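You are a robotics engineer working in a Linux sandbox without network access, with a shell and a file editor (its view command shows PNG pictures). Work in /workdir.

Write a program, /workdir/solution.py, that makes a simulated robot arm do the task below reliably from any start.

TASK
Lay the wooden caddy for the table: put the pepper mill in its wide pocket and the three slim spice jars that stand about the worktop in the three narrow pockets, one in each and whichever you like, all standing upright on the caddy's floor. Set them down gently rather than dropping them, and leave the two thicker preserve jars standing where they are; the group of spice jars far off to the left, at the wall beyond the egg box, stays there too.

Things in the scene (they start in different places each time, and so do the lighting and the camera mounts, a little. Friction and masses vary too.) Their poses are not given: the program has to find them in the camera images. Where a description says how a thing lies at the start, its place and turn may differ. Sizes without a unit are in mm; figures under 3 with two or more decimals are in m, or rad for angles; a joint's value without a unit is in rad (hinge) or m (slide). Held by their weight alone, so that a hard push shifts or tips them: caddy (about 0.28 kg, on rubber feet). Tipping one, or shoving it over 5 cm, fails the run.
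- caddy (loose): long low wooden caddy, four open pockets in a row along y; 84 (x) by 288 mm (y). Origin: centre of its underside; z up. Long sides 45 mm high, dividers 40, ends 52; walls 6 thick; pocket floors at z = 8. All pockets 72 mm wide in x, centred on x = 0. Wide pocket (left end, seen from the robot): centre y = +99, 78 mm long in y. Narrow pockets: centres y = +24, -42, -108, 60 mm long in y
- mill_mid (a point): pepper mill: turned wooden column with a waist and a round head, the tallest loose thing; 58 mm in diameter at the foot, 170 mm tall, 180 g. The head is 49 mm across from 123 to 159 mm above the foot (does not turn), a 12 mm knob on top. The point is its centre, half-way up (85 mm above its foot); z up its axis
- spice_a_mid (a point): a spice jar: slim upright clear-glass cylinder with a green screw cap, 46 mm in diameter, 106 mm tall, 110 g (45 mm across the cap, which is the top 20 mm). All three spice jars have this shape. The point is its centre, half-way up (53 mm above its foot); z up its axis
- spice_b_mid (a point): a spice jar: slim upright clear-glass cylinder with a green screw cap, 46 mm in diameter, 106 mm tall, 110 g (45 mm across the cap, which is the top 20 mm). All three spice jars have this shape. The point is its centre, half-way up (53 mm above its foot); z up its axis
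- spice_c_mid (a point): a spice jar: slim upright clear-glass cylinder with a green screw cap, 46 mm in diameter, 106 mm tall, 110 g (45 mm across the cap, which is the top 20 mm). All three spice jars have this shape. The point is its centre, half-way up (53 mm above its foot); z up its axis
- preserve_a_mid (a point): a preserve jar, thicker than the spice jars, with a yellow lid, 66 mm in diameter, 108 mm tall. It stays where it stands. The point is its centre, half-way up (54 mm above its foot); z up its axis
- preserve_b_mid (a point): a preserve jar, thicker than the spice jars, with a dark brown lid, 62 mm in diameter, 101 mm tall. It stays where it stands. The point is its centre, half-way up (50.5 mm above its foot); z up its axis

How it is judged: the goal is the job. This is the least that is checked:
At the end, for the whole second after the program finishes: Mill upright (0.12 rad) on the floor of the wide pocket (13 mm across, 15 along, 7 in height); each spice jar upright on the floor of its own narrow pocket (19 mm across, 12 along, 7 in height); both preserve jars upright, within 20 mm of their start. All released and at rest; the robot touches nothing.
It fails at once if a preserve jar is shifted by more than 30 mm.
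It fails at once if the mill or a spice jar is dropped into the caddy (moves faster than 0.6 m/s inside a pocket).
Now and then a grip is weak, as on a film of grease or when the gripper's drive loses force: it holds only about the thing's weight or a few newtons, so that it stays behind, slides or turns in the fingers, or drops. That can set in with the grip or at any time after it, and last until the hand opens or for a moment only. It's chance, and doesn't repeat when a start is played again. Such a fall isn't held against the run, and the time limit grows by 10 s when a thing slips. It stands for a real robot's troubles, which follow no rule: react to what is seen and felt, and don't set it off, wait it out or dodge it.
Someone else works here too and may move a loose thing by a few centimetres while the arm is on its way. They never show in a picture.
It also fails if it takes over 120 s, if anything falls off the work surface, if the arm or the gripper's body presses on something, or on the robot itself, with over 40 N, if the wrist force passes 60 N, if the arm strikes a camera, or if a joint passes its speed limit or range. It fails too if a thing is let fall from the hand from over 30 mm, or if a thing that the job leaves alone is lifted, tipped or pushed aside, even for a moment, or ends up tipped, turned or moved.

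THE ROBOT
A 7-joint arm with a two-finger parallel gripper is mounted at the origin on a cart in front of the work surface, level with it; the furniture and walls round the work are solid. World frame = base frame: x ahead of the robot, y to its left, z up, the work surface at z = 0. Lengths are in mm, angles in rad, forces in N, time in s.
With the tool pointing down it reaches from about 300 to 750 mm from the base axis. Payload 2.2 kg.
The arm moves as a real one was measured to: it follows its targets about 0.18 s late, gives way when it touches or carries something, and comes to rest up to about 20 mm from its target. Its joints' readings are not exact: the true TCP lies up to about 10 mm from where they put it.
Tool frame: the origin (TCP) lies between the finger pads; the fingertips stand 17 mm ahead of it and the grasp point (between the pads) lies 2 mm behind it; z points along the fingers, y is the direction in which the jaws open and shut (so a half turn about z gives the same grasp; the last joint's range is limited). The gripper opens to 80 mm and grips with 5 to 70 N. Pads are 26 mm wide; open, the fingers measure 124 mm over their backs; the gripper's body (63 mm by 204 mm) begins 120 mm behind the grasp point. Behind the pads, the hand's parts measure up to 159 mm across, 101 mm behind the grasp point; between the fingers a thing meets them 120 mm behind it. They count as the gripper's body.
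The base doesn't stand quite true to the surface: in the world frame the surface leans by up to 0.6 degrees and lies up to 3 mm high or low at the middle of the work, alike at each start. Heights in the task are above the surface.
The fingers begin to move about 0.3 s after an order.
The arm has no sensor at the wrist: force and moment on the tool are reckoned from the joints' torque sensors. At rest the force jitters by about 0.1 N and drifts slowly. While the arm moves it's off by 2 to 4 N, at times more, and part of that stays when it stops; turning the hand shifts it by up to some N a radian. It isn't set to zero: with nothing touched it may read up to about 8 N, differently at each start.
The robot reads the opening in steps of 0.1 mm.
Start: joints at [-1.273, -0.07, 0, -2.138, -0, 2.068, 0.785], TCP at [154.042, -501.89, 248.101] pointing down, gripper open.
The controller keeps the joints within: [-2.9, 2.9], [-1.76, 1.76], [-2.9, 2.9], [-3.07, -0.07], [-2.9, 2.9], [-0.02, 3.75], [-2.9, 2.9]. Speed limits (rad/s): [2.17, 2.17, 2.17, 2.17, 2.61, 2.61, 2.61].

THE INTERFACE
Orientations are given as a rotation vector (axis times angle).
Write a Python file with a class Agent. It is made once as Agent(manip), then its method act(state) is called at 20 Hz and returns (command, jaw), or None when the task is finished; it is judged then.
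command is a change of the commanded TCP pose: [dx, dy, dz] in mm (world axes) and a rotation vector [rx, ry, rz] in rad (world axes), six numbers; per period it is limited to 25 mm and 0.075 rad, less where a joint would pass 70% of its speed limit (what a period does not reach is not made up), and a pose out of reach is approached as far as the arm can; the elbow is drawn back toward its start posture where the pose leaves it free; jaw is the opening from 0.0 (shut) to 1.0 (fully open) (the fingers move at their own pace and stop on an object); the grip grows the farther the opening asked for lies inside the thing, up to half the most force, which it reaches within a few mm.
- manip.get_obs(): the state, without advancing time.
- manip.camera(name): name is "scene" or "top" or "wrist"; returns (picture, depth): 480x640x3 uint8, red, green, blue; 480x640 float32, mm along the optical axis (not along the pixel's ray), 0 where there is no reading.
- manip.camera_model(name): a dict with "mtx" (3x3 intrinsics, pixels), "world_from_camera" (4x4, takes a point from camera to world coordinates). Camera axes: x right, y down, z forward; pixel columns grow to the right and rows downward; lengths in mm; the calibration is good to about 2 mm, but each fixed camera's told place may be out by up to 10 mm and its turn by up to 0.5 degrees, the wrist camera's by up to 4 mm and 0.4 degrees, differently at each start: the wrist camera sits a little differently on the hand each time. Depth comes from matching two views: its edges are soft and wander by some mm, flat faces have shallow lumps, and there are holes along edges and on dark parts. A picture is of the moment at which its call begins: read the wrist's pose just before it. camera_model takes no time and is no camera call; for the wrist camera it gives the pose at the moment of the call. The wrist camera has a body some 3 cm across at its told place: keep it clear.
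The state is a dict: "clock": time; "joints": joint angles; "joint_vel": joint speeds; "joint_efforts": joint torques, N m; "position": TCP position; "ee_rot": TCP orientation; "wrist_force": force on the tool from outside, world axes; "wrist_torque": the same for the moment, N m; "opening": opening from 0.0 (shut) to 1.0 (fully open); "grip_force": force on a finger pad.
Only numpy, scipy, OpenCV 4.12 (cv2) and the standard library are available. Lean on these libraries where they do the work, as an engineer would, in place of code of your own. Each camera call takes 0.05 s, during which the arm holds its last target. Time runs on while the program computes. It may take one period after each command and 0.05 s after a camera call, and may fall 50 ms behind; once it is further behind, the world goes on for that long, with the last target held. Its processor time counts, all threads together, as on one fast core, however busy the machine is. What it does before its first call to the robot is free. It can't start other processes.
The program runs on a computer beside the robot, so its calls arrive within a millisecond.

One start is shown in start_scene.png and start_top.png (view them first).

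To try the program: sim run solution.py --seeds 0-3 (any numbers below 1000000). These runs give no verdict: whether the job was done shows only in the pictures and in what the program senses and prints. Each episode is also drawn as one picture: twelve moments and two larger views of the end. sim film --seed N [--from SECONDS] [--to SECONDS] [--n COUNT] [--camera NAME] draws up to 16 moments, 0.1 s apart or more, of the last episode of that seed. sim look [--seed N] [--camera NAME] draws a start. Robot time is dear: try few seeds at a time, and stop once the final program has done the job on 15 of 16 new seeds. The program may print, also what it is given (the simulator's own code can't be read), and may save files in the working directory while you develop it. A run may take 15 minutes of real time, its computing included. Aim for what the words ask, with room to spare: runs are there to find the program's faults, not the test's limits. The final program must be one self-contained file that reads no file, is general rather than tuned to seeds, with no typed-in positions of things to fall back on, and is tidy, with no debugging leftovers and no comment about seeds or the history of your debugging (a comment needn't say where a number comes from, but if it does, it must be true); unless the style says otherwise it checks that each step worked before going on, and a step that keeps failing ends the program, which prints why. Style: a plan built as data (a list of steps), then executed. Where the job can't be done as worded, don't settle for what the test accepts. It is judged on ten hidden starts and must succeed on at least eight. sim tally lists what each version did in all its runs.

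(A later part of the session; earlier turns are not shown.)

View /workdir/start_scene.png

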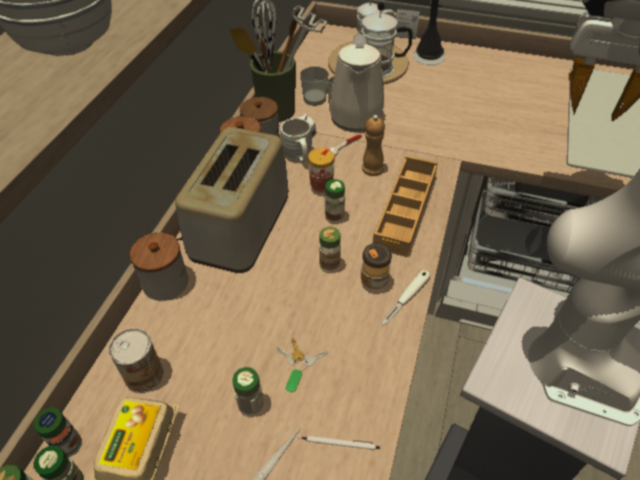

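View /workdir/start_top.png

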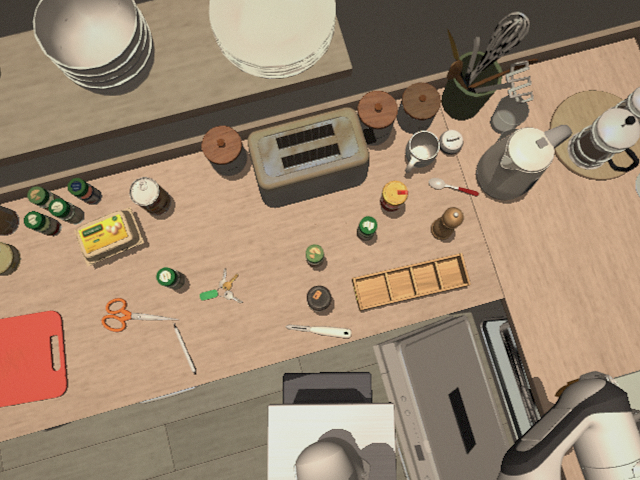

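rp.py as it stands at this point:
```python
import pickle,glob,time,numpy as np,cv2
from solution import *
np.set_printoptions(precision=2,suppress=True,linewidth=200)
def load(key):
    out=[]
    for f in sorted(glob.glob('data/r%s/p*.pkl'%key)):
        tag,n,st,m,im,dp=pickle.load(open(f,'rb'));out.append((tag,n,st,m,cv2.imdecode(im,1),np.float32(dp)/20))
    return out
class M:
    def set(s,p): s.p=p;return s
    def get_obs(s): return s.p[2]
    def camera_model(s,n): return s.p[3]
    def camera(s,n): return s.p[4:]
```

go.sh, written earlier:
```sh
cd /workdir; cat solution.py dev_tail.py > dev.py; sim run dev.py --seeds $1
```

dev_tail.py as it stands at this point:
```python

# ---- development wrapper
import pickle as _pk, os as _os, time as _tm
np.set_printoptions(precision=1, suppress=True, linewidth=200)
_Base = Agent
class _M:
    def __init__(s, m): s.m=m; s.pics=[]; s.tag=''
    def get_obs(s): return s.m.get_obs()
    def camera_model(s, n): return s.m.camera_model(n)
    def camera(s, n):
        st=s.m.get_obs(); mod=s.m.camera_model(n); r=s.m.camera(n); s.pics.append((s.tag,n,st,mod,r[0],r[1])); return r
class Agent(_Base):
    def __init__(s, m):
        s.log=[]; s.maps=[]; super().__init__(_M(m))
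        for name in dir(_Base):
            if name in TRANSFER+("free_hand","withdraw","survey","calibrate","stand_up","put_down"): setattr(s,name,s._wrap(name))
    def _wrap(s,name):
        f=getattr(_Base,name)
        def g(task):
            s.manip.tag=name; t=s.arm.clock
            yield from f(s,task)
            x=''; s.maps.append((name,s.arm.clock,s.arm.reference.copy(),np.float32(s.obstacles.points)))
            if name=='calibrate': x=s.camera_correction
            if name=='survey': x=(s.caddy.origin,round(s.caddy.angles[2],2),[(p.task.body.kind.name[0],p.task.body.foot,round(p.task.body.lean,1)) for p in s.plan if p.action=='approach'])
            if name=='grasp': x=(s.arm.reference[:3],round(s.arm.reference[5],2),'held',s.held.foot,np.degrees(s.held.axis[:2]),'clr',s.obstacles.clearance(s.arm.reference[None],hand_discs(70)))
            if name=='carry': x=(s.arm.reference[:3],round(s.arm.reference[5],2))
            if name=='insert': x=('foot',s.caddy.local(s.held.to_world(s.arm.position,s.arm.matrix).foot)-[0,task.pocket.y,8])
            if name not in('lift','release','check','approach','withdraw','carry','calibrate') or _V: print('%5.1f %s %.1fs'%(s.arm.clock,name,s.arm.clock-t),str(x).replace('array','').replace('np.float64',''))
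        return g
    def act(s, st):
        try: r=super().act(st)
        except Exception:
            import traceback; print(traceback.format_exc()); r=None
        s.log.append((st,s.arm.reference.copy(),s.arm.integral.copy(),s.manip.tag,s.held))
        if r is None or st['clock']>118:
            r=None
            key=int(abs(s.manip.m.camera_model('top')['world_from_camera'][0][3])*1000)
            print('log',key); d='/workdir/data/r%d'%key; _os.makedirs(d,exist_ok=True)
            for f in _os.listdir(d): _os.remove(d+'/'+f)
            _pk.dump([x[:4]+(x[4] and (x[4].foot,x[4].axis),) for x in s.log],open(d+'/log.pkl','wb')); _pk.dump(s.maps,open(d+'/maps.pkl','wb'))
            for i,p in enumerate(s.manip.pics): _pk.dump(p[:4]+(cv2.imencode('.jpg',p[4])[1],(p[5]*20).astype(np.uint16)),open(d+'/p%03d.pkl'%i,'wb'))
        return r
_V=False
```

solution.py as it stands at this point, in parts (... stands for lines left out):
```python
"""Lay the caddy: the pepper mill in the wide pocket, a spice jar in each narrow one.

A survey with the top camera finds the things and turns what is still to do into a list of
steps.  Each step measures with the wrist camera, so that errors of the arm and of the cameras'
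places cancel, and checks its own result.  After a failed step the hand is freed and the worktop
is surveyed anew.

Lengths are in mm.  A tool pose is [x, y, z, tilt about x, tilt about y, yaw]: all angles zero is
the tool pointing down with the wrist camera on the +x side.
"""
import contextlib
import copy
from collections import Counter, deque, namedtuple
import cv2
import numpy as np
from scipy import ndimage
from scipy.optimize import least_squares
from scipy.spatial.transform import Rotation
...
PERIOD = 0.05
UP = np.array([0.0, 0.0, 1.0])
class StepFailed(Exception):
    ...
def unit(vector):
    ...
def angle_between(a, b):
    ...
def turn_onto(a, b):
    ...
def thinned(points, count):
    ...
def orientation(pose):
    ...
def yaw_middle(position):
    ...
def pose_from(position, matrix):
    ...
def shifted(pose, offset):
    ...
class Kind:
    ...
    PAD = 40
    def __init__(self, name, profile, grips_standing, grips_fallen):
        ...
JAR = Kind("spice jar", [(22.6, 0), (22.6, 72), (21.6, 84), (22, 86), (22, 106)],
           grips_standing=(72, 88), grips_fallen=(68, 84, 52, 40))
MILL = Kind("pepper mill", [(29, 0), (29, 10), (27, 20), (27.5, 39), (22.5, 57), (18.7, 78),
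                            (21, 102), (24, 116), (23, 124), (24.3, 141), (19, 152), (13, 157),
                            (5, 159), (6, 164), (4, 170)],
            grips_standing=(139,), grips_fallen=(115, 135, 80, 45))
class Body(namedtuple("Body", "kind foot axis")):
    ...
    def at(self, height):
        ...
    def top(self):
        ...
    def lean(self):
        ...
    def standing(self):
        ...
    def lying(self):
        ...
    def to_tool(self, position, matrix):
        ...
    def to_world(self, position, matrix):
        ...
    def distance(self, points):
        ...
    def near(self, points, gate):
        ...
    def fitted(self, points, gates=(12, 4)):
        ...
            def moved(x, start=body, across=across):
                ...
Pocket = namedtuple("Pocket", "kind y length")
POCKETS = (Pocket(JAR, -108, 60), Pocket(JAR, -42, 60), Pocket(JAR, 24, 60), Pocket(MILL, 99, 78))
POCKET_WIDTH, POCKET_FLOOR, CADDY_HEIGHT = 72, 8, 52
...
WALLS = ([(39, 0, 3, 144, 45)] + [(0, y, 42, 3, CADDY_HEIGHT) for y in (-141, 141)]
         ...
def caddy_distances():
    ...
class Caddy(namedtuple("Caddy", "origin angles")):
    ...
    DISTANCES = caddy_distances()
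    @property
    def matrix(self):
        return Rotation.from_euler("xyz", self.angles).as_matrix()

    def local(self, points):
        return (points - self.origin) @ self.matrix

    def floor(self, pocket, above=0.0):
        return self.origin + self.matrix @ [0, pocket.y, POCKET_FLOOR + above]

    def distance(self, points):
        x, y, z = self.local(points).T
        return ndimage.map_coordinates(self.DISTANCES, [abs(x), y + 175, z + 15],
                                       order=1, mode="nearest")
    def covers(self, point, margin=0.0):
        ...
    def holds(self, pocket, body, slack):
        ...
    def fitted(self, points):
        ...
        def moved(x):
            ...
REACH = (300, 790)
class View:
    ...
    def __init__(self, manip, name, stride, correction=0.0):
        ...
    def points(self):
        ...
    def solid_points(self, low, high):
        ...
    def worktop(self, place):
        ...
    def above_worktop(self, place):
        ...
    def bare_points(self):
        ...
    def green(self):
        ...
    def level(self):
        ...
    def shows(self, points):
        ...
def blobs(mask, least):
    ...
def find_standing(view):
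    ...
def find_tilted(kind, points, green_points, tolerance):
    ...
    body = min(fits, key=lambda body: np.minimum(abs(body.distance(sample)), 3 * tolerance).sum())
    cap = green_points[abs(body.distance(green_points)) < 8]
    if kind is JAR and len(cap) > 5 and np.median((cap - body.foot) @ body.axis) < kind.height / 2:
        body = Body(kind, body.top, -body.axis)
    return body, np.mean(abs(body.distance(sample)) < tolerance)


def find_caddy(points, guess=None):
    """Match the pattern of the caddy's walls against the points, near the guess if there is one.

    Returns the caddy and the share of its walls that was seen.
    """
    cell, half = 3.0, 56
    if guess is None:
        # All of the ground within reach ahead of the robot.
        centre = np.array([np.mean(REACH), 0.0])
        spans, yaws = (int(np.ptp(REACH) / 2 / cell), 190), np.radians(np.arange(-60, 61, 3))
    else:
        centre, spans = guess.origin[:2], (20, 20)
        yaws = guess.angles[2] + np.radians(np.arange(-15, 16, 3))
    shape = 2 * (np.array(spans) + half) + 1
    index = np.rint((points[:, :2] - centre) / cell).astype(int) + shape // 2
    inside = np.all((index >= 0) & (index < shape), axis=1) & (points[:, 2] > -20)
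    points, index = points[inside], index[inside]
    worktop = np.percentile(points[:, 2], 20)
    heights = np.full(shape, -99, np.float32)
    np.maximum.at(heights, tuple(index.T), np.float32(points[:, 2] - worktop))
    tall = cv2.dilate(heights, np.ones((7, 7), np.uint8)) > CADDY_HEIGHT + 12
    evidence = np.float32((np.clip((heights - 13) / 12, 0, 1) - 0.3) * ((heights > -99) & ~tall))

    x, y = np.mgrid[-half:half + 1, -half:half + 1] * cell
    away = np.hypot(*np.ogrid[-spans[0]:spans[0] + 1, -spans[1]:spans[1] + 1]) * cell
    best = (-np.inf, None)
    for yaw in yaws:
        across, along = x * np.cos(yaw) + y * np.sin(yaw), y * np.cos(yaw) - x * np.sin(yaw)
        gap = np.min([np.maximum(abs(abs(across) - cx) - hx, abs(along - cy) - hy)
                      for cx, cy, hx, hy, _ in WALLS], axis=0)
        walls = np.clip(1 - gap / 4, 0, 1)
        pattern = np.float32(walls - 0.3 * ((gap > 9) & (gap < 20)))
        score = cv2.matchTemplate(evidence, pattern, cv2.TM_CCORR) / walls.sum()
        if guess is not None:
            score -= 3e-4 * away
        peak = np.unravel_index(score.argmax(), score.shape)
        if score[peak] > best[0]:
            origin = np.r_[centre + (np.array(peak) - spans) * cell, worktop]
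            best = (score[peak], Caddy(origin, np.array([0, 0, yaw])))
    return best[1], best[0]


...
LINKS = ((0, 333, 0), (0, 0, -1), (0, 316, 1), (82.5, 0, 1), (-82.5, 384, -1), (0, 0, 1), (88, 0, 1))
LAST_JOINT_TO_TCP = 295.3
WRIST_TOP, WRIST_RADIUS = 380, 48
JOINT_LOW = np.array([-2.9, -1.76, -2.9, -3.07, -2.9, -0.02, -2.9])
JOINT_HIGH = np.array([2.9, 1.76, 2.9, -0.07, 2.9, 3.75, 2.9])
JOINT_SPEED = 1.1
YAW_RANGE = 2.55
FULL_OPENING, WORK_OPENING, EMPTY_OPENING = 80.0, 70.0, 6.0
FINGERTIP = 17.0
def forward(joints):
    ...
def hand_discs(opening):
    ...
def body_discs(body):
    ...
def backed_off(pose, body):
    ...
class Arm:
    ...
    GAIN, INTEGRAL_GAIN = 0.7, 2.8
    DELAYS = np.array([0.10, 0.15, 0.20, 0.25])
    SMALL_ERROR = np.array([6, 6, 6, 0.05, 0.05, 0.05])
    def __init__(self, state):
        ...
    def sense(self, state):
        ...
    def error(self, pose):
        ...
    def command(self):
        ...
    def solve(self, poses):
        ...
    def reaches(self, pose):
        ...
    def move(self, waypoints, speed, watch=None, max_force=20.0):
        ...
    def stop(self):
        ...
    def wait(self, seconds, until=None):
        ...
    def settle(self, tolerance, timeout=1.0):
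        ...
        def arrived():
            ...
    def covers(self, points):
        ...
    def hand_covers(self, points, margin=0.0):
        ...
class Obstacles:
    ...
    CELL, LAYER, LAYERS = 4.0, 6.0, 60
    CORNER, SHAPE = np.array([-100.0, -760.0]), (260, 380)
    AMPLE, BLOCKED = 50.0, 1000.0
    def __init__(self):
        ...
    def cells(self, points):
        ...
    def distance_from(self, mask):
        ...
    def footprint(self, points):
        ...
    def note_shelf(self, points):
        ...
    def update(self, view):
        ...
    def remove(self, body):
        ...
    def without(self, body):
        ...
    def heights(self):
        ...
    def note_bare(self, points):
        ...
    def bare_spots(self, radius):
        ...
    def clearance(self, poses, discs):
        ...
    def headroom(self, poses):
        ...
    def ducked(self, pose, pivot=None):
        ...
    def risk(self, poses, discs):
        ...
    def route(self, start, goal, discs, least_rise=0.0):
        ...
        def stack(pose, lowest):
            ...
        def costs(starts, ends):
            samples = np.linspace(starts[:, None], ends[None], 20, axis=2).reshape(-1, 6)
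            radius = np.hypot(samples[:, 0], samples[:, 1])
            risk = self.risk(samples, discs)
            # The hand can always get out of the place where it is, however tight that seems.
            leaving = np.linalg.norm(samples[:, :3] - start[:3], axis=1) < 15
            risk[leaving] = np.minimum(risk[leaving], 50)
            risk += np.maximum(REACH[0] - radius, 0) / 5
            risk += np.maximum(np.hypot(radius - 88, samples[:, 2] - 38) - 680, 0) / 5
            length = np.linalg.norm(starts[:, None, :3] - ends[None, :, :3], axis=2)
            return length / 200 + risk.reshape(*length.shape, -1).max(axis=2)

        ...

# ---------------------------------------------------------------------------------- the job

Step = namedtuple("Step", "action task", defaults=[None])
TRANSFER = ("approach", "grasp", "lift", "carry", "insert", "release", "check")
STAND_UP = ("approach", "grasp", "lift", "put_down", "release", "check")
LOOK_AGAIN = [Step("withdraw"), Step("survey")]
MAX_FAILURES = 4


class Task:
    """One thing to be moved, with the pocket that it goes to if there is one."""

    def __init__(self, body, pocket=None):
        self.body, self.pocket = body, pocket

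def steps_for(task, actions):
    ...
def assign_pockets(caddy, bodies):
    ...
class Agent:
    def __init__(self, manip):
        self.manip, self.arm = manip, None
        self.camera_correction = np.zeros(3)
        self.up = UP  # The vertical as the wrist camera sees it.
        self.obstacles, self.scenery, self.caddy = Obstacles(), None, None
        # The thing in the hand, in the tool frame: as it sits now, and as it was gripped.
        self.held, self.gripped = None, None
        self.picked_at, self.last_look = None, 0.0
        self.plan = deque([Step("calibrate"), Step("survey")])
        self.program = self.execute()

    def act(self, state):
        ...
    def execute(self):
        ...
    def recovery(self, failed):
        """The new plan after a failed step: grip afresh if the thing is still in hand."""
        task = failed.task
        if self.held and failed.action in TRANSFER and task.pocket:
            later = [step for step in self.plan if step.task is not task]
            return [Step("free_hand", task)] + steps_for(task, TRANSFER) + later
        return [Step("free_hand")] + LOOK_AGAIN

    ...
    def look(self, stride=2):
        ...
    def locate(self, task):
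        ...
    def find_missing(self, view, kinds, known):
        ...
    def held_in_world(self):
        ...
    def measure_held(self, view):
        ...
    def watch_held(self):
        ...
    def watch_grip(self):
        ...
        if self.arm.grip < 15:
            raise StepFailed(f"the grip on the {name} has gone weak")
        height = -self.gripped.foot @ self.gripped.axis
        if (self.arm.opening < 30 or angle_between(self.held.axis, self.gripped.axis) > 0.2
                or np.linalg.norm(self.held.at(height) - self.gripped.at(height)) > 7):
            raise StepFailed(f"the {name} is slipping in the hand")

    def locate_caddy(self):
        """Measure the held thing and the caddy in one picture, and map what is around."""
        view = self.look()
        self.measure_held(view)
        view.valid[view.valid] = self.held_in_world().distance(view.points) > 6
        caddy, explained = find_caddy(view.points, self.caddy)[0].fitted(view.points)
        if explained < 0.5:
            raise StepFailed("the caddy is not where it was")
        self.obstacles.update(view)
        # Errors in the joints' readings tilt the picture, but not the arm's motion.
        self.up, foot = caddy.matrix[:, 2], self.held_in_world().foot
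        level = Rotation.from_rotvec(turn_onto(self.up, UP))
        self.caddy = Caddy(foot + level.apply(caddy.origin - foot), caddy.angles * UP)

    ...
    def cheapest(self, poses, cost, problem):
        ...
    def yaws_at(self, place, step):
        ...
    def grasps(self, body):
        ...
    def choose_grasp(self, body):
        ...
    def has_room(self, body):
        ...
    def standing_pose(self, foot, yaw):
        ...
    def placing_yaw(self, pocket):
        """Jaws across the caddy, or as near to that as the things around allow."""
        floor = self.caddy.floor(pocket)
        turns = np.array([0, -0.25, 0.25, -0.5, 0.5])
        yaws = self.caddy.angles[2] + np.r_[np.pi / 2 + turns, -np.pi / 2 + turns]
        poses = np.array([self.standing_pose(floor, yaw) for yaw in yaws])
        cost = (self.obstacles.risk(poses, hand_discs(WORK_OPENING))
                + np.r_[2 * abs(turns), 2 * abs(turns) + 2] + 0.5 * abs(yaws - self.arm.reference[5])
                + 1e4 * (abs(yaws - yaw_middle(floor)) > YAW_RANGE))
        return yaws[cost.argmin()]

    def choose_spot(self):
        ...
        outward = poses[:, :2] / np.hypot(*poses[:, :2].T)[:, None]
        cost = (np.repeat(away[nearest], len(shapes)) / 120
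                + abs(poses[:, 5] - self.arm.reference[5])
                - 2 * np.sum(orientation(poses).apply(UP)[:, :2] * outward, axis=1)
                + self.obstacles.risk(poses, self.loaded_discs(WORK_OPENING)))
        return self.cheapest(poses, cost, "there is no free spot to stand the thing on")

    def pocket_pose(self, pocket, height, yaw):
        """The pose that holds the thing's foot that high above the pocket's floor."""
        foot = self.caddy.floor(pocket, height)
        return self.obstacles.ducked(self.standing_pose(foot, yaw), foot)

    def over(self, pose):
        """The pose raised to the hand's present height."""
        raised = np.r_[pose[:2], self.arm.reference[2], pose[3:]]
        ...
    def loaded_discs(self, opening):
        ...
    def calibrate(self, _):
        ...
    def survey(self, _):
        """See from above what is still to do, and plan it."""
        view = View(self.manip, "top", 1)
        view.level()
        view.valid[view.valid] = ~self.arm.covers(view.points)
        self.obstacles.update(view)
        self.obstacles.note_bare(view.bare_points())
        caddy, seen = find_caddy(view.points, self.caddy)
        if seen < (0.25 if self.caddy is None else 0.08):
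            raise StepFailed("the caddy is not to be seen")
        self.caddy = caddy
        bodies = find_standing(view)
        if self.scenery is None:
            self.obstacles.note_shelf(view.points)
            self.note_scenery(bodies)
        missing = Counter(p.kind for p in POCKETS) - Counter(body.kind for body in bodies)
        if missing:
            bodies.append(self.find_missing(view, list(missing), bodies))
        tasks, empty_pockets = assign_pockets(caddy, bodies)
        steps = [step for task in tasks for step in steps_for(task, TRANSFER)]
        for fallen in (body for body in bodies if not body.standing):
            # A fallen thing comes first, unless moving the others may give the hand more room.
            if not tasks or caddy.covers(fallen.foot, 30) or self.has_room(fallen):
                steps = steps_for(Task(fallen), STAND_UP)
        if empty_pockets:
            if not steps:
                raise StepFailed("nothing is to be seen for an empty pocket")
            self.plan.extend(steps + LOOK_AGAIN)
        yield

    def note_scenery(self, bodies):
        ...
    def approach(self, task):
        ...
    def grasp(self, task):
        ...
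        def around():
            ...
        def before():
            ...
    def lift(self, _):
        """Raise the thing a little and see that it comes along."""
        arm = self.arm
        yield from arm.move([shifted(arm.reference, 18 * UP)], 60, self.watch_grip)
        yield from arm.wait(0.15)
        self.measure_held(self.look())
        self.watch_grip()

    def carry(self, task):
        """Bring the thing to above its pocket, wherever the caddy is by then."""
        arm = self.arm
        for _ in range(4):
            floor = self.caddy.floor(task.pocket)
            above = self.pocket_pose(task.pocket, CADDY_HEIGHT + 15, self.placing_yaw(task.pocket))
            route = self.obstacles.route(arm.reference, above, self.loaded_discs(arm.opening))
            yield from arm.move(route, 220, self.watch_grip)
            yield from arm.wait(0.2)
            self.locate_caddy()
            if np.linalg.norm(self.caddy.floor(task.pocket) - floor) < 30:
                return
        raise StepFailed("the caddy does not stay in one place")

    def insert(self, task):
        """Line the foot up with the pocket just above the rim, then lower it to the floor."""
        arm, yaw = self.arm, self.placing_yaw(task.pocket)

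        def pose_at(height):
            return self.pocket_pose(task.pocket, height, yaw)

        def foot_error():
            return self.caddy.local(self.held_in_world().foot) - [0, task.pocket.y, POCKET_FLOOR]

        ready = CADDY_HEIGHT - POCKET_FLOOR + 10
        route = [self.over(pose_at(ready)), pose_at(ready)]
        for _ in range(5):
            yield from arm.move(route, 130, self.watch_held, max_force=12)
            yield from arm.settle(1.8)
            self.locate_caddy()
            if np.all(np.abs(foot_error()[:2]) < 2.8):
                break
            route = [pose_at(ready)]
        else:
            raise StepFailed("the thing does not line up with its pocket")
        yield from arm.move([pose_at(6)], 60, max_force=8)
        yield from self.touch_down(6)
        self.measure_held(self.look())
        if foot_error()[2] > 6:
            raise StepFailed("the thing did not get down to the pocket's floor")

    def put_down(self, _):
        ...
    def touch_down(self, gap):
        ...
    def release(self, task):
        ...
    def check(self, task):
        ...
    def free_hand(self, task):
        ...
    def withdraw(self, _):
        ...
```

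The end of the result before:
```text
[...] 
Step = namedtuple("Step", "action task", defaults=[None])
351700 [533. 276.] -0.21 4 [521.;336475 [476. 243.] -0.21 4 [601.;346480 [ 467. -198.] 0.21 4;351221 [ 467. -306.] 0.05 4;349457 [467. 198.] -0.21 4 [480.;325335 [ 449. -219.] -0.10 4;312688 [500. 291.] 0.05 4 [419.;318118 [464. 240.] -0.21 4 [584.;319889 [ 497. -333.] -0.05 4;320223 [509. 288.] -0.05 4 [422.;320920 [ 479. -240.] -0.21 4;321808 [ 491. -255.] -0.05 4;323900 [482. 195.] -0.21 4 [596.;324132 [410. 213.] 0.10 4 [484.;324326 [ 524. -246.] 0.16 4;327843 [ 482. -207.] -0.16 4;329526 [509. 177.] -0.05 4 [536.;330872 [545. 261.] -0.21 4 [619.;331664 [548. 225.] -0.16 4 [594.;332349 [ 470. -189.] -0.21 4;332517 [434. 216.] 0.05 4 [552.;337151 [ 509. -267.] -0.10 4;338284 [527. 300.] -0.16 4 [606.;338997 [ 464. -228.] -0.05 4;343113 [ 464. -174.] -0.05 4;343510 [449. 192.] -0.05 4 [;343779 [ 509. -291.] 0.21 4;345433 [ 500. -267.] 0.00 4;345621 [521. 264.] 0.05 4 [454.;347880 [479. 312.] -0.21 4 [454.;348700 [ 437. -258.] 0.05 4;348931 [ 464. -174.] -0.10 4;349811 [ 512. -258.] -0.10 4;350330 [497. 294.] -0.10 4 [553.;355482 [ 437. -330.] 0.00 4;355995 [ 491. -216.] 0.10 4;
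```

```bash
cd /workdir; python3 - <<'E'
s=open('solution.py').read()
def rep(a,b):
    global s
    assert s.count(a)==1,(s.count(a),a)
    s=s.replace(a,b)
rep('''places cancel, and checks its own result.  After a failed step the hand is freed and the worktop
is surveyed anew.''','''places cancel, and checks its own result.  After a failed step a thing still in the hand is put
down and gripped afresh; otherwise the worktop is surveyed anew, and what has toppled is stood up.''')
rep('''    points, index = points[inside], index[inside]
''','''    if not inside.any():
        raise StepFailed("the worktop is not to be seen")
    points, index = points[inside], index[inside]
''')
rep('''            risk += np.maximum(REACH[0] - radius, 0) / 5
''','''            # Neither too near the base nor with the arm fully stretched.
            risk += np.maximum(REACH[0] - radius, 0) / 5
''')
rep('''    Returns the caddy and the share of its walls that was seen.''','''    Returns the caddy and a score that grows with the share of its walls that was seen.''')
open('solution.py','w').write(s)
E
sim run solution.py --seeds 100-107
```

```text
seed 100: ran (64.24 s, 1.64 s of it while the program computed)
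  peaks (forces smoothed over 0.04 s; joint_speed as a share of its limit): {'wrist_N': 5.52, 'joint_speed': 0.56}
  printed:
    62.9 s: the mill and the three jars stand in their pockets.
seed 101: ran (60.59 s, 1.89 s of it while the program computed)
  peaks (forces smoothed over 0.04 s; joint_speed as a share of its limit): {'wrist_N': 4.16, 'joint_speed': 0.64}
  printed:
    59.3 s: the mill and the three jars stand in their pockets.
seed 102: ran (65.58 s, 1.97 s of it while the program computed)
  peaks (forces smoothed over 0.04 s; joint_speed as a share of its limit): {'wrist_N': 5.83, 'joint_speed': 0.59}; upsets: ['caddy was moved 26 mm at 9.4 s']
  printed:
    64.3 s: the mill and the three jars stand in their pockets.
seed 103: ran (84.93 s, 2.88 s of it while the program computed)
  peaks (forces smoothed over 0.04 s; joint_speed as a share of its limit): {'wrist_N': 13.98, 'joint_speed': 0.5}; upsets: ['caddy was moved 18 mm at 1.8 s']
  printed:
    35.3 s: insert failed: the thing does not line up with its pocket
    50.6 s: insert failed: the hand met something on its way
    64.2 s: insert failed: the hand met something on its way
    77.7 s: insert failed: the hand met something on its way
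    Giving up: insert keeps failing.
seed 104: ran (70.88 s, 1.82 s of it while the program computed)
  peaks (forces smoothed over 0.04 s; joint_speed as a share of its limit): {'wrist_N': 5.27, 'joint_speed': 0.62}
  printed:
    69.6 s: the mill and the three jars stand in their pockets.
seed 105: ran (66.84 s, 1.69 s of it while the program computed)
  peaks (forces smoothed over 0.04 s; joint_speed as a share of its limit): {'wrist_N': 4.65, 'joint_speed': 0.63}; upsets: ['caddy was moved 29 mm at 9.2 s']
  printed:
    65.5 s: the mill and the three jars stand in their pockets.
seed 106: ran (72.98 s, 1.97 s of it while the program computed)
  peaks (forces smoothed over 0.04 s; joint_speed as a share of its limit): {'wrist_N': 6.34, 'joint_speed': 0.65}
  printed:
    54.0 s: lift failed: the grip on the pepper mill has gone weak
    71.7 s: the mill and the three jars stand in their pockets.
seed 107: ran (71.12 s, 1.62 s of it while the program computed)
  peaks (forces smoothed over 0.04 s; joint_speed as a share of its limit): {'wrist_N': 5.91, 'joint_speed': 0.54}
  printed:
    36.7 s: lift failed: the grip on the spice jar has gone weak
    69.8 s: the mill and the three jars stand in their pockets.
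seed 100 drawn, picture: /workdir/pics/film_70_100.png
seed 101 drawn, picture: /workdir/pics/film_70_101.png
seed 102 drawn, picture: /workdir/pics/film_70_102.png
seed 103 drawn, picture: /workdir/pics/film_70_103.png
seed 104 drawn, picture: /workdir/pics/film_70_104.png
seed 105 drawn, picture: /workdir/pics/film_70_105.png
seed 106 drawn, picture: /workdir/pics/film_70_106.png
seed 107 drawn, picture: /workdir/pics/film_70_107.png
8 run
```

```bash
cd /workdir; rm -rf data/r*; cat solution.py dev_tail.py | sed "s/st\['clock'\]>118/st['clock']>52/; s/^_V=False/_V=True/" > dev.py; sim run dev.py --seeds 103
```

View /workdir/pics/film_70_103.png

```text
seed 103: ran (53.43 s, 1.93 s of it while the program computed)
  peaks (forces smoothed over 0.04 s; joint_speed as a share of its limit): {'wrist_N': 4.98, 'joint_speed': 0.5}; upsets: ['caddy was moved 18 mm at 1.8 s']
  printed:
      0.1 calibrate 0.1s [ 0.6 -1.4 -0. ]
      0.5 survey 0.4s (([ 440. , -198. ,   -1.2]), (0.16), [('s', ([ 557.7, -363.4,    3.8]), (0.0)), ('s', ([552.2,  99.4,   1.4]), (0.0)), ('s', ([438.5, 323.2,  -1.9]), (0.0)), ('p', ([637.5, -74.2,   3.3]), (0.0))])
      2.5 approach 2.0s 
      6.9 grasp 4.4s (([ 554.7, -384.9,   78.4]), (-0.87), 'held', ([ 1.3, -0.2, 70.3]), ([-1.4,  0.2]), 'clr', ([35.1]))
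      7.6 lift 0.8s 
     12.1 carry 4.5s (([ 459.2, -340.2,  170.6]), (1.5))
     16.1 insert 4.0s ('foot', ([-0. ,  0.4,  0.4]))
     17.9 release 1.8s 
     18.1 check 0.1s 
     20.7 approach 2.6s 
     24.0 grasp 3.3s (([557.1,  76.5,  74.7]), (0.66), 'held', ([ 0.9,  1.6, 70.6]), ([-0.2, -0.8]), 'clr', ([50.]))
     24.8 lift 0.8s 
     27.8 carry 3.1s (([ 447.6, -276.8,  231.8]), (1.75))
     31.4 insert 3.6s ('foot', ([ 1.3, -0.1,  0.3]))
     33.2 release 1.8s 
     33.4 check 0.1s 
     36.1 approach 2.7s 
     39.9 grasp 3.8s (([442.6, 306.6,  73.9]), (1.75), 'held', ([ 0.8,  0.9, 69.9]), ([-0.1, -0.6]), 'clr', ([50.]))
     40.6 lift 0.8s 
     43.9 carry 3.2s (([ 437.6, -211.2,  230.2]), (1.75))
     47.4 insert 3.5s ('foot', ([ 0.7, -0.3,  0.2]))
     49.2 release 1.8s 
     49.3 check 0.2s 
     51.3 approach 2.0s 
    log 333752
seed 103 drawn, picture: /workdir/pics/film_71_103.png
1 run
```

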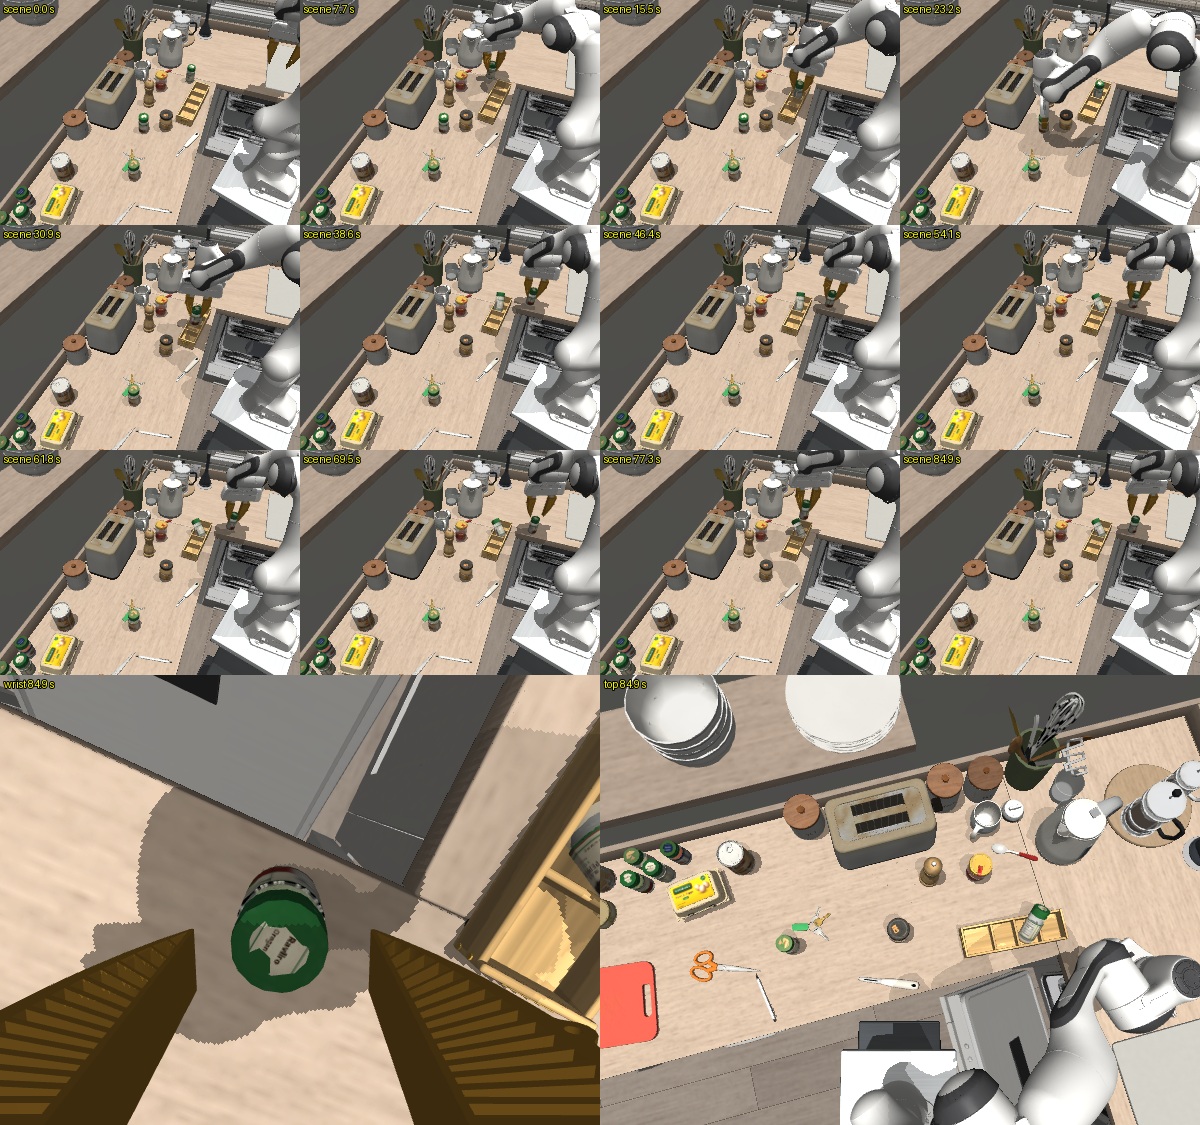

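```bash
cd /workdir; cat > t14.py <<'E'
from rp import *
P=load(333752);m=M();a=Agent(m);m.set(P[0]);a.arm=Arm(P[0][2]);list(a.calibrate(None));m.set(P[1]);list(a.survey(None))
p=[p for p in P if p[0]=='carry' and p[2]['clock']<12.2]
for q in p[-6:]:
  m.set(q);v=a.look();a.held=Body(JAR,np.array([1,0,70.]),-UP);a.measure_held(v);v.valid[v.valid]=a.held_in_world().distance(v.points)>6
  print('%.2f'%q[2]['clock'],a.arm.position,end=' ')
  for dy in (-40,0,20):
    c,s=find_caddy(v.points,Caddy(a.caddy.origin+[0,dy,0],a.caddy.angles));print(c.origin[:2],'%.3f'%s,'%.2f'%c.fitted(v.points)[1],end=' | ')
  print()
E
python3 t14.py
```

```text
10.60 [ 456.93 -304.49  142.88] [ 440. -238.] 0.288 1.00 | [ 440. -237.] 0.277 1.00 | [ 440. -238.] 0.270 1.00 | 
10.95 [ 453.48 -302.41  146.08] [ 440. -238.] 0.283 1.00 | [ 440. -237.] 0.270 1.00 | [ 440. -238.] 0.265 1.00 | 
11.28 [ 453.97 -301.71  146.01] [ 440. -238.] 0.283 1.00 | [ 440. -237.] 0.265 1.00 | [ 440. -238.] 0.265 1.00 | 
11.58 [ 455.7  -305.79  151.25] [ 440. -238.] 0.282 1.00 | [ 440. -237.] 0.260 1.00 | [ 440. -238.] 0.264 1.00 | 
11.88 [ 458.54 -332.77  179.15] [ 440. -238.] 0.286 1.00 | [ 440. -240.] 0.273 1.00 | [ 440. -238.] 0.269 1.00 | 
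12.08 [ 452.26 -342.17  175.02] [ 440. -238.] 0.283 1.00 | [ 437. -240.] 0.274 1.00 | [ 440. -238.] 0.265 1.00 |
```

```bash
cd /workdir; cat > t14.py <<'E'
from rp import *
import solution,inspect
src=inspect.getsource(find_caddy).replace('(20, 20)','(3, 3)').replace('3e-4','0');exec(src.replace('def find_caddy','def fc'),solution.__dict__)
P=load(333752);m=M();a=Agent(m);m.set(P[0]);a.arm=Arm(P[0][2]);list(a.calibrate(None));m.set(P[1]);list(a.survey(None))
p=[p for p in P if p[0]=='carry' and p[2]['clock']<12.2]
for q in p[-7:]:
  m.set(q);v=a.look();a.held=Body(JAR,np.array([1,0,70.]),-UP);a.measure_held(v);v.valid[v.valid]=a.held_in_world().distance(v.points)>6
  print('%.2f'%q[2]['clock'],a.arm.position,end=' ')
  for dy in (-66,0,66):
    c,s=solution.fc(v.points,Caddy(np.array([440,-238,0])+dy*np.array([-.16,.99,0]),a.caddy.angles));print(c.origin[:2],'%.3f'%s,'%.2f'%c.fitted(v.points)[1],end=' | ')
  print()
E
python3 t14.py
```

```text
10.30 [ 469.17 -310.87  151.84] [ 450.56 -303.34] 0.248 0.79 | [ 440. -238.] 0.331 1.00 | [ 429.44 -172.66] 0.290 0.96 | 
10.60 [ 456.93 -304.49  142.88] [ 450.56 -303.34] 0.217 0.77 | [ 440. -238.] 0.289 1.00 | [ 429.44 -172.66] 0.274 0.97 | 
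10.95 [ 453.48 -302.41  146.08] [ 450.56 -303.34] 0.221 0.80 | [ 440. -238.] 0.283 1.00 | [ 429.44 -172.66] 0.269 0.97 | 
11.28 [ 453.97 -301.71  146.01] [ 450.56 -303.34] 0.219 0.79 | [ 440. -238.] 0.283 1.00 | [ 429.44 -172.66] 0.265 0.97 | 
11.58 [ 455.7  -305.79  151.25] [ 450.56 -303.34] 0.228 0.83 | [ 440. -238.] 0.283 1.00 | [ 429.44 -172.66] 0.262 0.98 | 
11.88 [ 458.54 -332.77  179.15] [ 450.56 -303.34] 0.289 1.00 | [ 440. -238.] 0.287 1.00 | [ 429.44 -175.66] 0.229 0.88 | 
12.08 [ 452.26 -342.17  175.02] [ 450.56 -303.34] 0.287 0.97 | [ 440. -238.] 0.283 1.00 | [ 429.44 -172.66] 0.215 0.88 |
```

```bash
cd /workdir; python3 - <<'E'
s=open('solution.py').read()
def rep(a,b,n=1):
    global s
    assert s.count(a)==n,(s.count(a),a)
    s=s.replace(a,b)
def between(a,b,new):
    global s
    i=s.index(a);j=s.index(b,i) if b else len(s)
    s=s[:i]+new+s[j:]
rep('''    def floor(self, pocket, above=0.0):
        return self.origin + self.matrix @ [0, pocket.y, POCKET_FLOOR + above]''','''    def floor(self, y, above=0.0):
        """A point on or above the floor's middle line."""
        return self.origin + self.matrix @ [0, y, POCKET_FLOOR + above]''')
rep("floor = self.caddy.floor(pocket)\n        turns","floor = self.caddy.floor(pocket.y)\n        turns")
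rep('''    def pocket_pose(self, pocket, height, yaw):
        """The pose that holds the thing's foot that high above the pocket's floor."""
        foot = self.caddy.floor(pocket, height)''','''    def caddy_pose(self, y, height, yaw):
        """The pose that holds the thing's foot that far along the caddy and above its floor."""
        foot = self.caddy.floor(y, height)''')
rep("centre, spans = guess.origin[:2], (20, 20)","centre, spans = guess.origin[:2], (24, 24)")
rep("self.obstacles, self.scenery, self.caddy = Obstacles(), None, None\n","self.obstacles, self.scenery = Obstacles(), None\n        self.caddy, self.caddy_sure = None, False\n")
rep('''        self.caddy = caddy
        bodies =''','''        self.caddy, self.caddy_sure = caddy, False
        bodies =''')
rep('''    def locate_caddy(self):
        """Measure the held thing and the caddy in one picture, and map what is around."""''','''    def locate_caddy(self, y):
        """Measure the held thing and the caddy in one picture, and map what is around.

        Returns how far the point at y along the caddy is from where it was thought to be.
        """''')
rep('''        self.caddy = Caddy(foot + level.apply(caddy.origin - foot), caddy.angles * UP)
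''','''        old, self.caddy = self.caddy, Caddy(foot + level.apply(caddy.origin - foot), caddy.angles * UP)
        return np.linalg.norm((self.caddy.floor(y) - old.floor(y))[:2])
''')
between('    def carry(self, task):','    def insert(self','''    def carry(self, task):
        """Bring the thing to above its pocket, wherever the caddy is by then.

        The narrow pockets look alike from close by.  So a caddy that is new to the wrist camera,
        or has been moved, is first looked at where its left end is in view.
        """
        arm = self.arm
        for _ in range(6):
            if self.caddy_sure:
                y, height, yaw = task.pocket.y, CADDY_HEIGHT + 15, self.placing_yaw(task.pocket)
            else:
                y, height, yaw = 65, 100, self.caddy.angles[2] + np.pi / 2
            route = self.obstacles.route(arm.reference, self.caddy_pose(y, height, yaw),
                                         self.loaded_discs(arm.opening))
            yield from arm.move(route, 220, self.watch_grip)
            yield from arm.wait(0.2)
            moved = self.locate_caddy(y)
            if self.caddy_sure and moved < CADDY_MOVED:
                return
            self.caddy_sure = not self.caddy_sure
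        raise StepFailed("the caddy does not stay in one place")

''')
rep("return self.pocket_pose(task.pocket, height, yaw)","return self.caddy_pose(task.pocket.y, height, yaw)")
rep('''            self.locate_caddy()
            if np.all(np.abs(foot_error()[:2]) < 2.8):
                break
            route = [pose_at(ready)]
''','''            if self.locate_caddy(task.pocket.y) > CADDY_MOVED:
                self.caddy_sure = False
                yield from self.carry(task)
            elif np.all(np.abs(foot_error()[:2]) < 2.8):
                break
''')
rep('''        route = [self.over(pose_at(ready)), pose_at(ready)]
        for _ in range(5):
            yield from arm.move(route, 130''','''        for _ in range(5):
            route = [pose_at(ready)]
            if foot_error()[2] > ready + 10:
                route.insert(0, self.over(route[0]))
            yield from arm.move(route, 130''')
rep("MAX_FAILURES = 4\n","MAX_FAILURES = 4\nCADDY_MOVED = 12.0\n")
rep('''        """The new plan after a failed step: grip afresh if the thing is still in hand."""
        task = failed.task
        if self.held and failed.action in TRANSFER and task.pocket:''','''        """The new plan after a failed step: grip afresh on the way to a pocket, else survey."""
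        task = failed.task
        if self.held and failed.action in ("grasp", "lift", "carry") and task.pocket:''')
open('solution.py','w').write(s)
s=open('dev_tail.py').read()
rep("            if name=='carry': x=(s.arm.reference[:3],round(s.arm.reference[5],2))\n","")
s+='''
_lc=_Base.locate_caddy
def _lc2(s,y):
    import inspect
    old=s.caddy; r=_lc(s,y); s.moves=getattr(s,'moves',[])+[(y,round(float(r),1))]
    if s.manip.tag=='carry': print('   carry look y',y,'moved %.1f'%r,s.arm.position)
    return r
_Base.locate_caddy=_lc2
'''
open('dev_tail.py','w').write(s)
E
rm -rf data/r*; bash go.sh 103 | grep -v -E 'grasp|drawn'; bash go.sh 18 | grep -v -E 'grasp|drawn'; bash go.sh 23 | grep -v -E 'grasp|drawn'
```

```text
seed 103: ran (66.13 s, 1.88 s of it while the program computed)
  peaks (forces smoothed over 0.04 s; joint_speed as a share of its limit): {'wrist_N': 5.03, 'joint_speed': 0.64}; upsets: ['caddy was moved 18 mm at 1.7 s']
  printed:
      0.5 survey 0.3s (([ 440. , -198. ,   -1.2]), (0.16), [('s', ([ 557.7, -363.4,    3.8]), (0.0)), ('s', ([552.2,  99.4,   1.4]), (0.0)), ('s', ([438.5, 323.2,  -1.9]), (0.0)), ('p', ([637.5, -74.2,   3.3]), (0.0))])
       carry look y 65 moved 38.2 [ 425.8 -130.5  178.7]
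       carry look y -108 moved 6.3 [ 469.  -344.1  165.7]
     17.1 insert 3.8s ('foot', ([-0.1, -0.9,  0.3]))
       carry look y -42 moved 0.7 [ 443.5 -279.7  233. ]
     32.2 insert 3.4s ('foot', ([1.2, 0.1, 0.3]))
       carry look y 24 moved 1.2 [ 438.8 -223.1  229.4]
     47.5 insert 3.5s ('foot', ([ 0.6, -0.2,  0.2]))
       carry look y 99 moved 3.5 [ 413.1 -132.3  277.5]
     61.4 insert 3.9s ('foot', ([ 0.4, -1.4,  1.1]))
     64.7 survey 0.3s (([ 439.7, -219.8,   -3.3]), (0.18), [])
    64.7 s: the mill and the three jars stand in their pockets.
    log 333752
1 run
seed 18: ran (62.48 s, 1.73 s of it while the program computed)
  peaks (forces smoothed over 0.04 s; joint_speed as a share of its limit): {'wrist_N': 6.05, 'joint_speed': 0.57}; upsets: ['caddy was moved 35 mm at 1.8 s']
  printed:
      0.4 survey 0.3s (([ 479. , -237. ,   -1.2]), (-0.21), [('s', ([ 558. , -377.9,    0.3]), (0.0)), ('s', ([ 670.2, -230.7,    2. ]), (0.0)), ('s', ([457.8, 328.9,   0.8]), (0.0)), ('p', ([ 636.7, -131.9,   -0.8]), (0.0))])
       carry look y 65 moved 30.5 [ 491.2 -168.9  193.2]
       carry look y -108 moved 5.0 [ 497.6 -342.9  188.5]
     15.1 insert 3.6s ('foot', ([ 0.8, -0.9,  0.8]))
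       carry look y -42 moved 0.9 [ 494.3 -275.1  238.5]
     27.7 insert 3.5s ('foot', ([ 0.6, -0.7,  0.6]))
       carry look y 24 moved 1.0 [ 515.3 -219.2  232.5]
     44.2 insert 3.7s ('foot', ([0.8, 0.8, 0.6]))
       carry look y 99 moved 4.6 [ 518.2 -133.3  301.7]
     57.4 insert 3.9s ('foot', ([0.6, 0.1, 1.7]))
     61.0 survey 0.3s (([ 512.6, -222.8,   -2.3]), (-0.17), [])
    61.0 s: the mill and the three jars stand in their pockets.
    log 320920
1 run
seed 23: ran (67.94 s, 1.69 s of it while the program computed)
  peaks (forces smoothed over 0.04 s; joint_speed as a share of its limit): {'wrist_N': 4.4, 'joint_speed': 0.64}; upsets: ['caddy was moved 27 mm at 3.0 s']
  printed:
      0.6 survey 0.5s (([548. , 225. ,  -1.3]), (-0.16), [('s', ([595.2,   2.5,   1.8]), (0.0)), ('s', ([443.5,  -8.7,   1.6]), (0.0)), ('s', ([ 631. , -155. ,   -0.7]), (0.0)), ('p', ([ 601. , -339.9,   -0. ]), (0.0))])
       carry look y 65 moved 35.4 [558.6 296.9 192.7]
       carry look y -108 moved 4.1 [555.8 139.4 166.4]
     14.7 insert 3.5s ('foot', ([-0.2,  0.9,  0. ]))
       carry look y -42 moved 2.8 [566.7 212.6 230.9]
     28.8 insert 3.8s ('foot', ([ 1. , -0.8, -0.2]))
       carry look y 24 moved 2.0 [575.2 276.7 232. ]
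     44.5 insert 3.5s ('foot', ([ 0.9,  0.9, -0.2]))
       carry look y 99 moved 4.6 [588.4 354.7 298.7]
     62.3 insert 4.0s ('foot', ([0.4, 1.3, 0.5]))
     66.5 survey 0.2s (([568. , 240.5,   1.2]), (-0.16), [])
    66.5 s: the mill and the three jars stand in their pockets.
    log 331664
1 run
```

```bash
cd /workdir; cat > t15.py <<'E'
from rp import *
import solution,inspect
src=inspect.getsource(find_caddy).replace('(24, 24)','(4, 4)').replace('3e-4','0');exec(src.replace('def find_caddy','def fc'),solution.__dict__)
for key in (333752,320920,331664):
  P=load(key);m=M();a=Agent(m);m.set(P[0]);a.arm=Arm(P[0][2]);list(a.calibrate(None))
  tops=[p for p in P if p[1]=='top'];m.set(tops[0]);list(a.survey(None));v=View(m.set(tops[-1]),'top',1);v.level();c0,s0=find_caddy(v.points,a.caddy);print('final top score %.2f'%s0,[ '%.2f'%solution.fc(v.points,Caddy(c0.floor(dy),c0.angles))[1] for dy in(-66,66)])
  t1=[p for p in P if p[0]=='insert'][0][2]['clock']
  for q in [p for p in P if p[0]=='carry' and 0<p[2]['clock']<t1]:
    m.set(q);v=a.look();a.held=Body(JAR,np.array([1,0,78.]),-UP);a.measure_held(v);v.valid[v.valid]=a.held_in_world().distance(v.points)>6
    l=c0.local(a.arm.position)
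    if abs(l[0])>45 or l[1]<-10: continue
    c,s=find_caddy(v.points,c0);c,ex=c.fitted(v.points)
    print('  axis',c.local(a.arm.position).round(),'score %.2f ex %.2f'%(s,ex),'alias',['%.2f'%solution.fc(v.points,Caddy(c.floor(dy),c.angles*UP))[1] for dy in(-84,-66,66,84)])
E
python3 t15.py
```

```text
final top score 0.35 ['0.26', '0.23']
  axis [ 24.  33. 164.] score 0.26 ex 0.99 alias ['0.10', '0.08', '0.15', '0.14']
  axis [ 15.  64. 171.] score 0.21 ex 0.98 alias ['0.06', '0.07', '0.10', '0.12']
  axis [  4.  95. 173.] score 0.20 ex 1.00 alias ['0.04', '0.07', '0.10', '0.13']
  axis [ -1. 105. 175.] score 0.21 ex 0.99 alias ['0.07', '0.09', '0.13', '0.15']
  axis [ -2. 103. 175.] score 0.21 ex 1.00 alias ['0.06', '0.09', '0.13', '0.14']
  axis [ -2.  91. 177.] score 0.23 ex 1.00 alias ['0.06', '0.10', '0.13', '0.15']
  axis [  0.  31. 176.] score 0.35 ex 0.99 alias ['0.18', '0.17', '0.21', '0.22']
final top score 0.41 ['0.24', '0.25']
  axis [ -7.  13. 176.] score 0.32 ex 0.99 alias ['0.15', '0.15', '0.24', '0.21']
  axis [-16.  38. 184.] score 0.35 ex 1.00 alias ['0.16', '0.15', '0.22', '0.21']
  axis [-30.  57. 186.] score 0.31 ex 0.98 alias ['0.12', '0.11', '0.19', '0.17']
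  axis [-31.  61. 187.] score 0.28 ex 0.99 alias ['0.10', '0.10', '0.17', '0.15']
  axis [-32.  58. 187.] score 0.31 ex 0.98 alias ['0.11', '0.10', '0.18', '0.15']
  axis [-31.  38. 190.] score 0.33 ex 0.99 alias ['0.14', '0.13', '0.21', '0.20']
final top score 0.37 ['0.26', '0.24']
  axis [-10.  -2. 191.] score 0.31 ex 1.00 alias ['0.16', '0.17', '0.25', '0.22']
  axis [-23.  39. 186.] score 0.33 ex 0.99 alias ['0.13', '0.13', '0.19', '0.17']
  axis [-22.  45. 186.] score 0.33 ex 0.99 alias ['0.12', '0.12', '0.18', '0.17']
  axis [-19.  40. 185.] score 0.34 ex 0.99 alias ['0.13', '0.13', '0.19', '0.18']
  axis [-10.  18. 185.] score 0.34 ex 0.99 alias ['0.16', '0.17', '0.23', '0.21']
```

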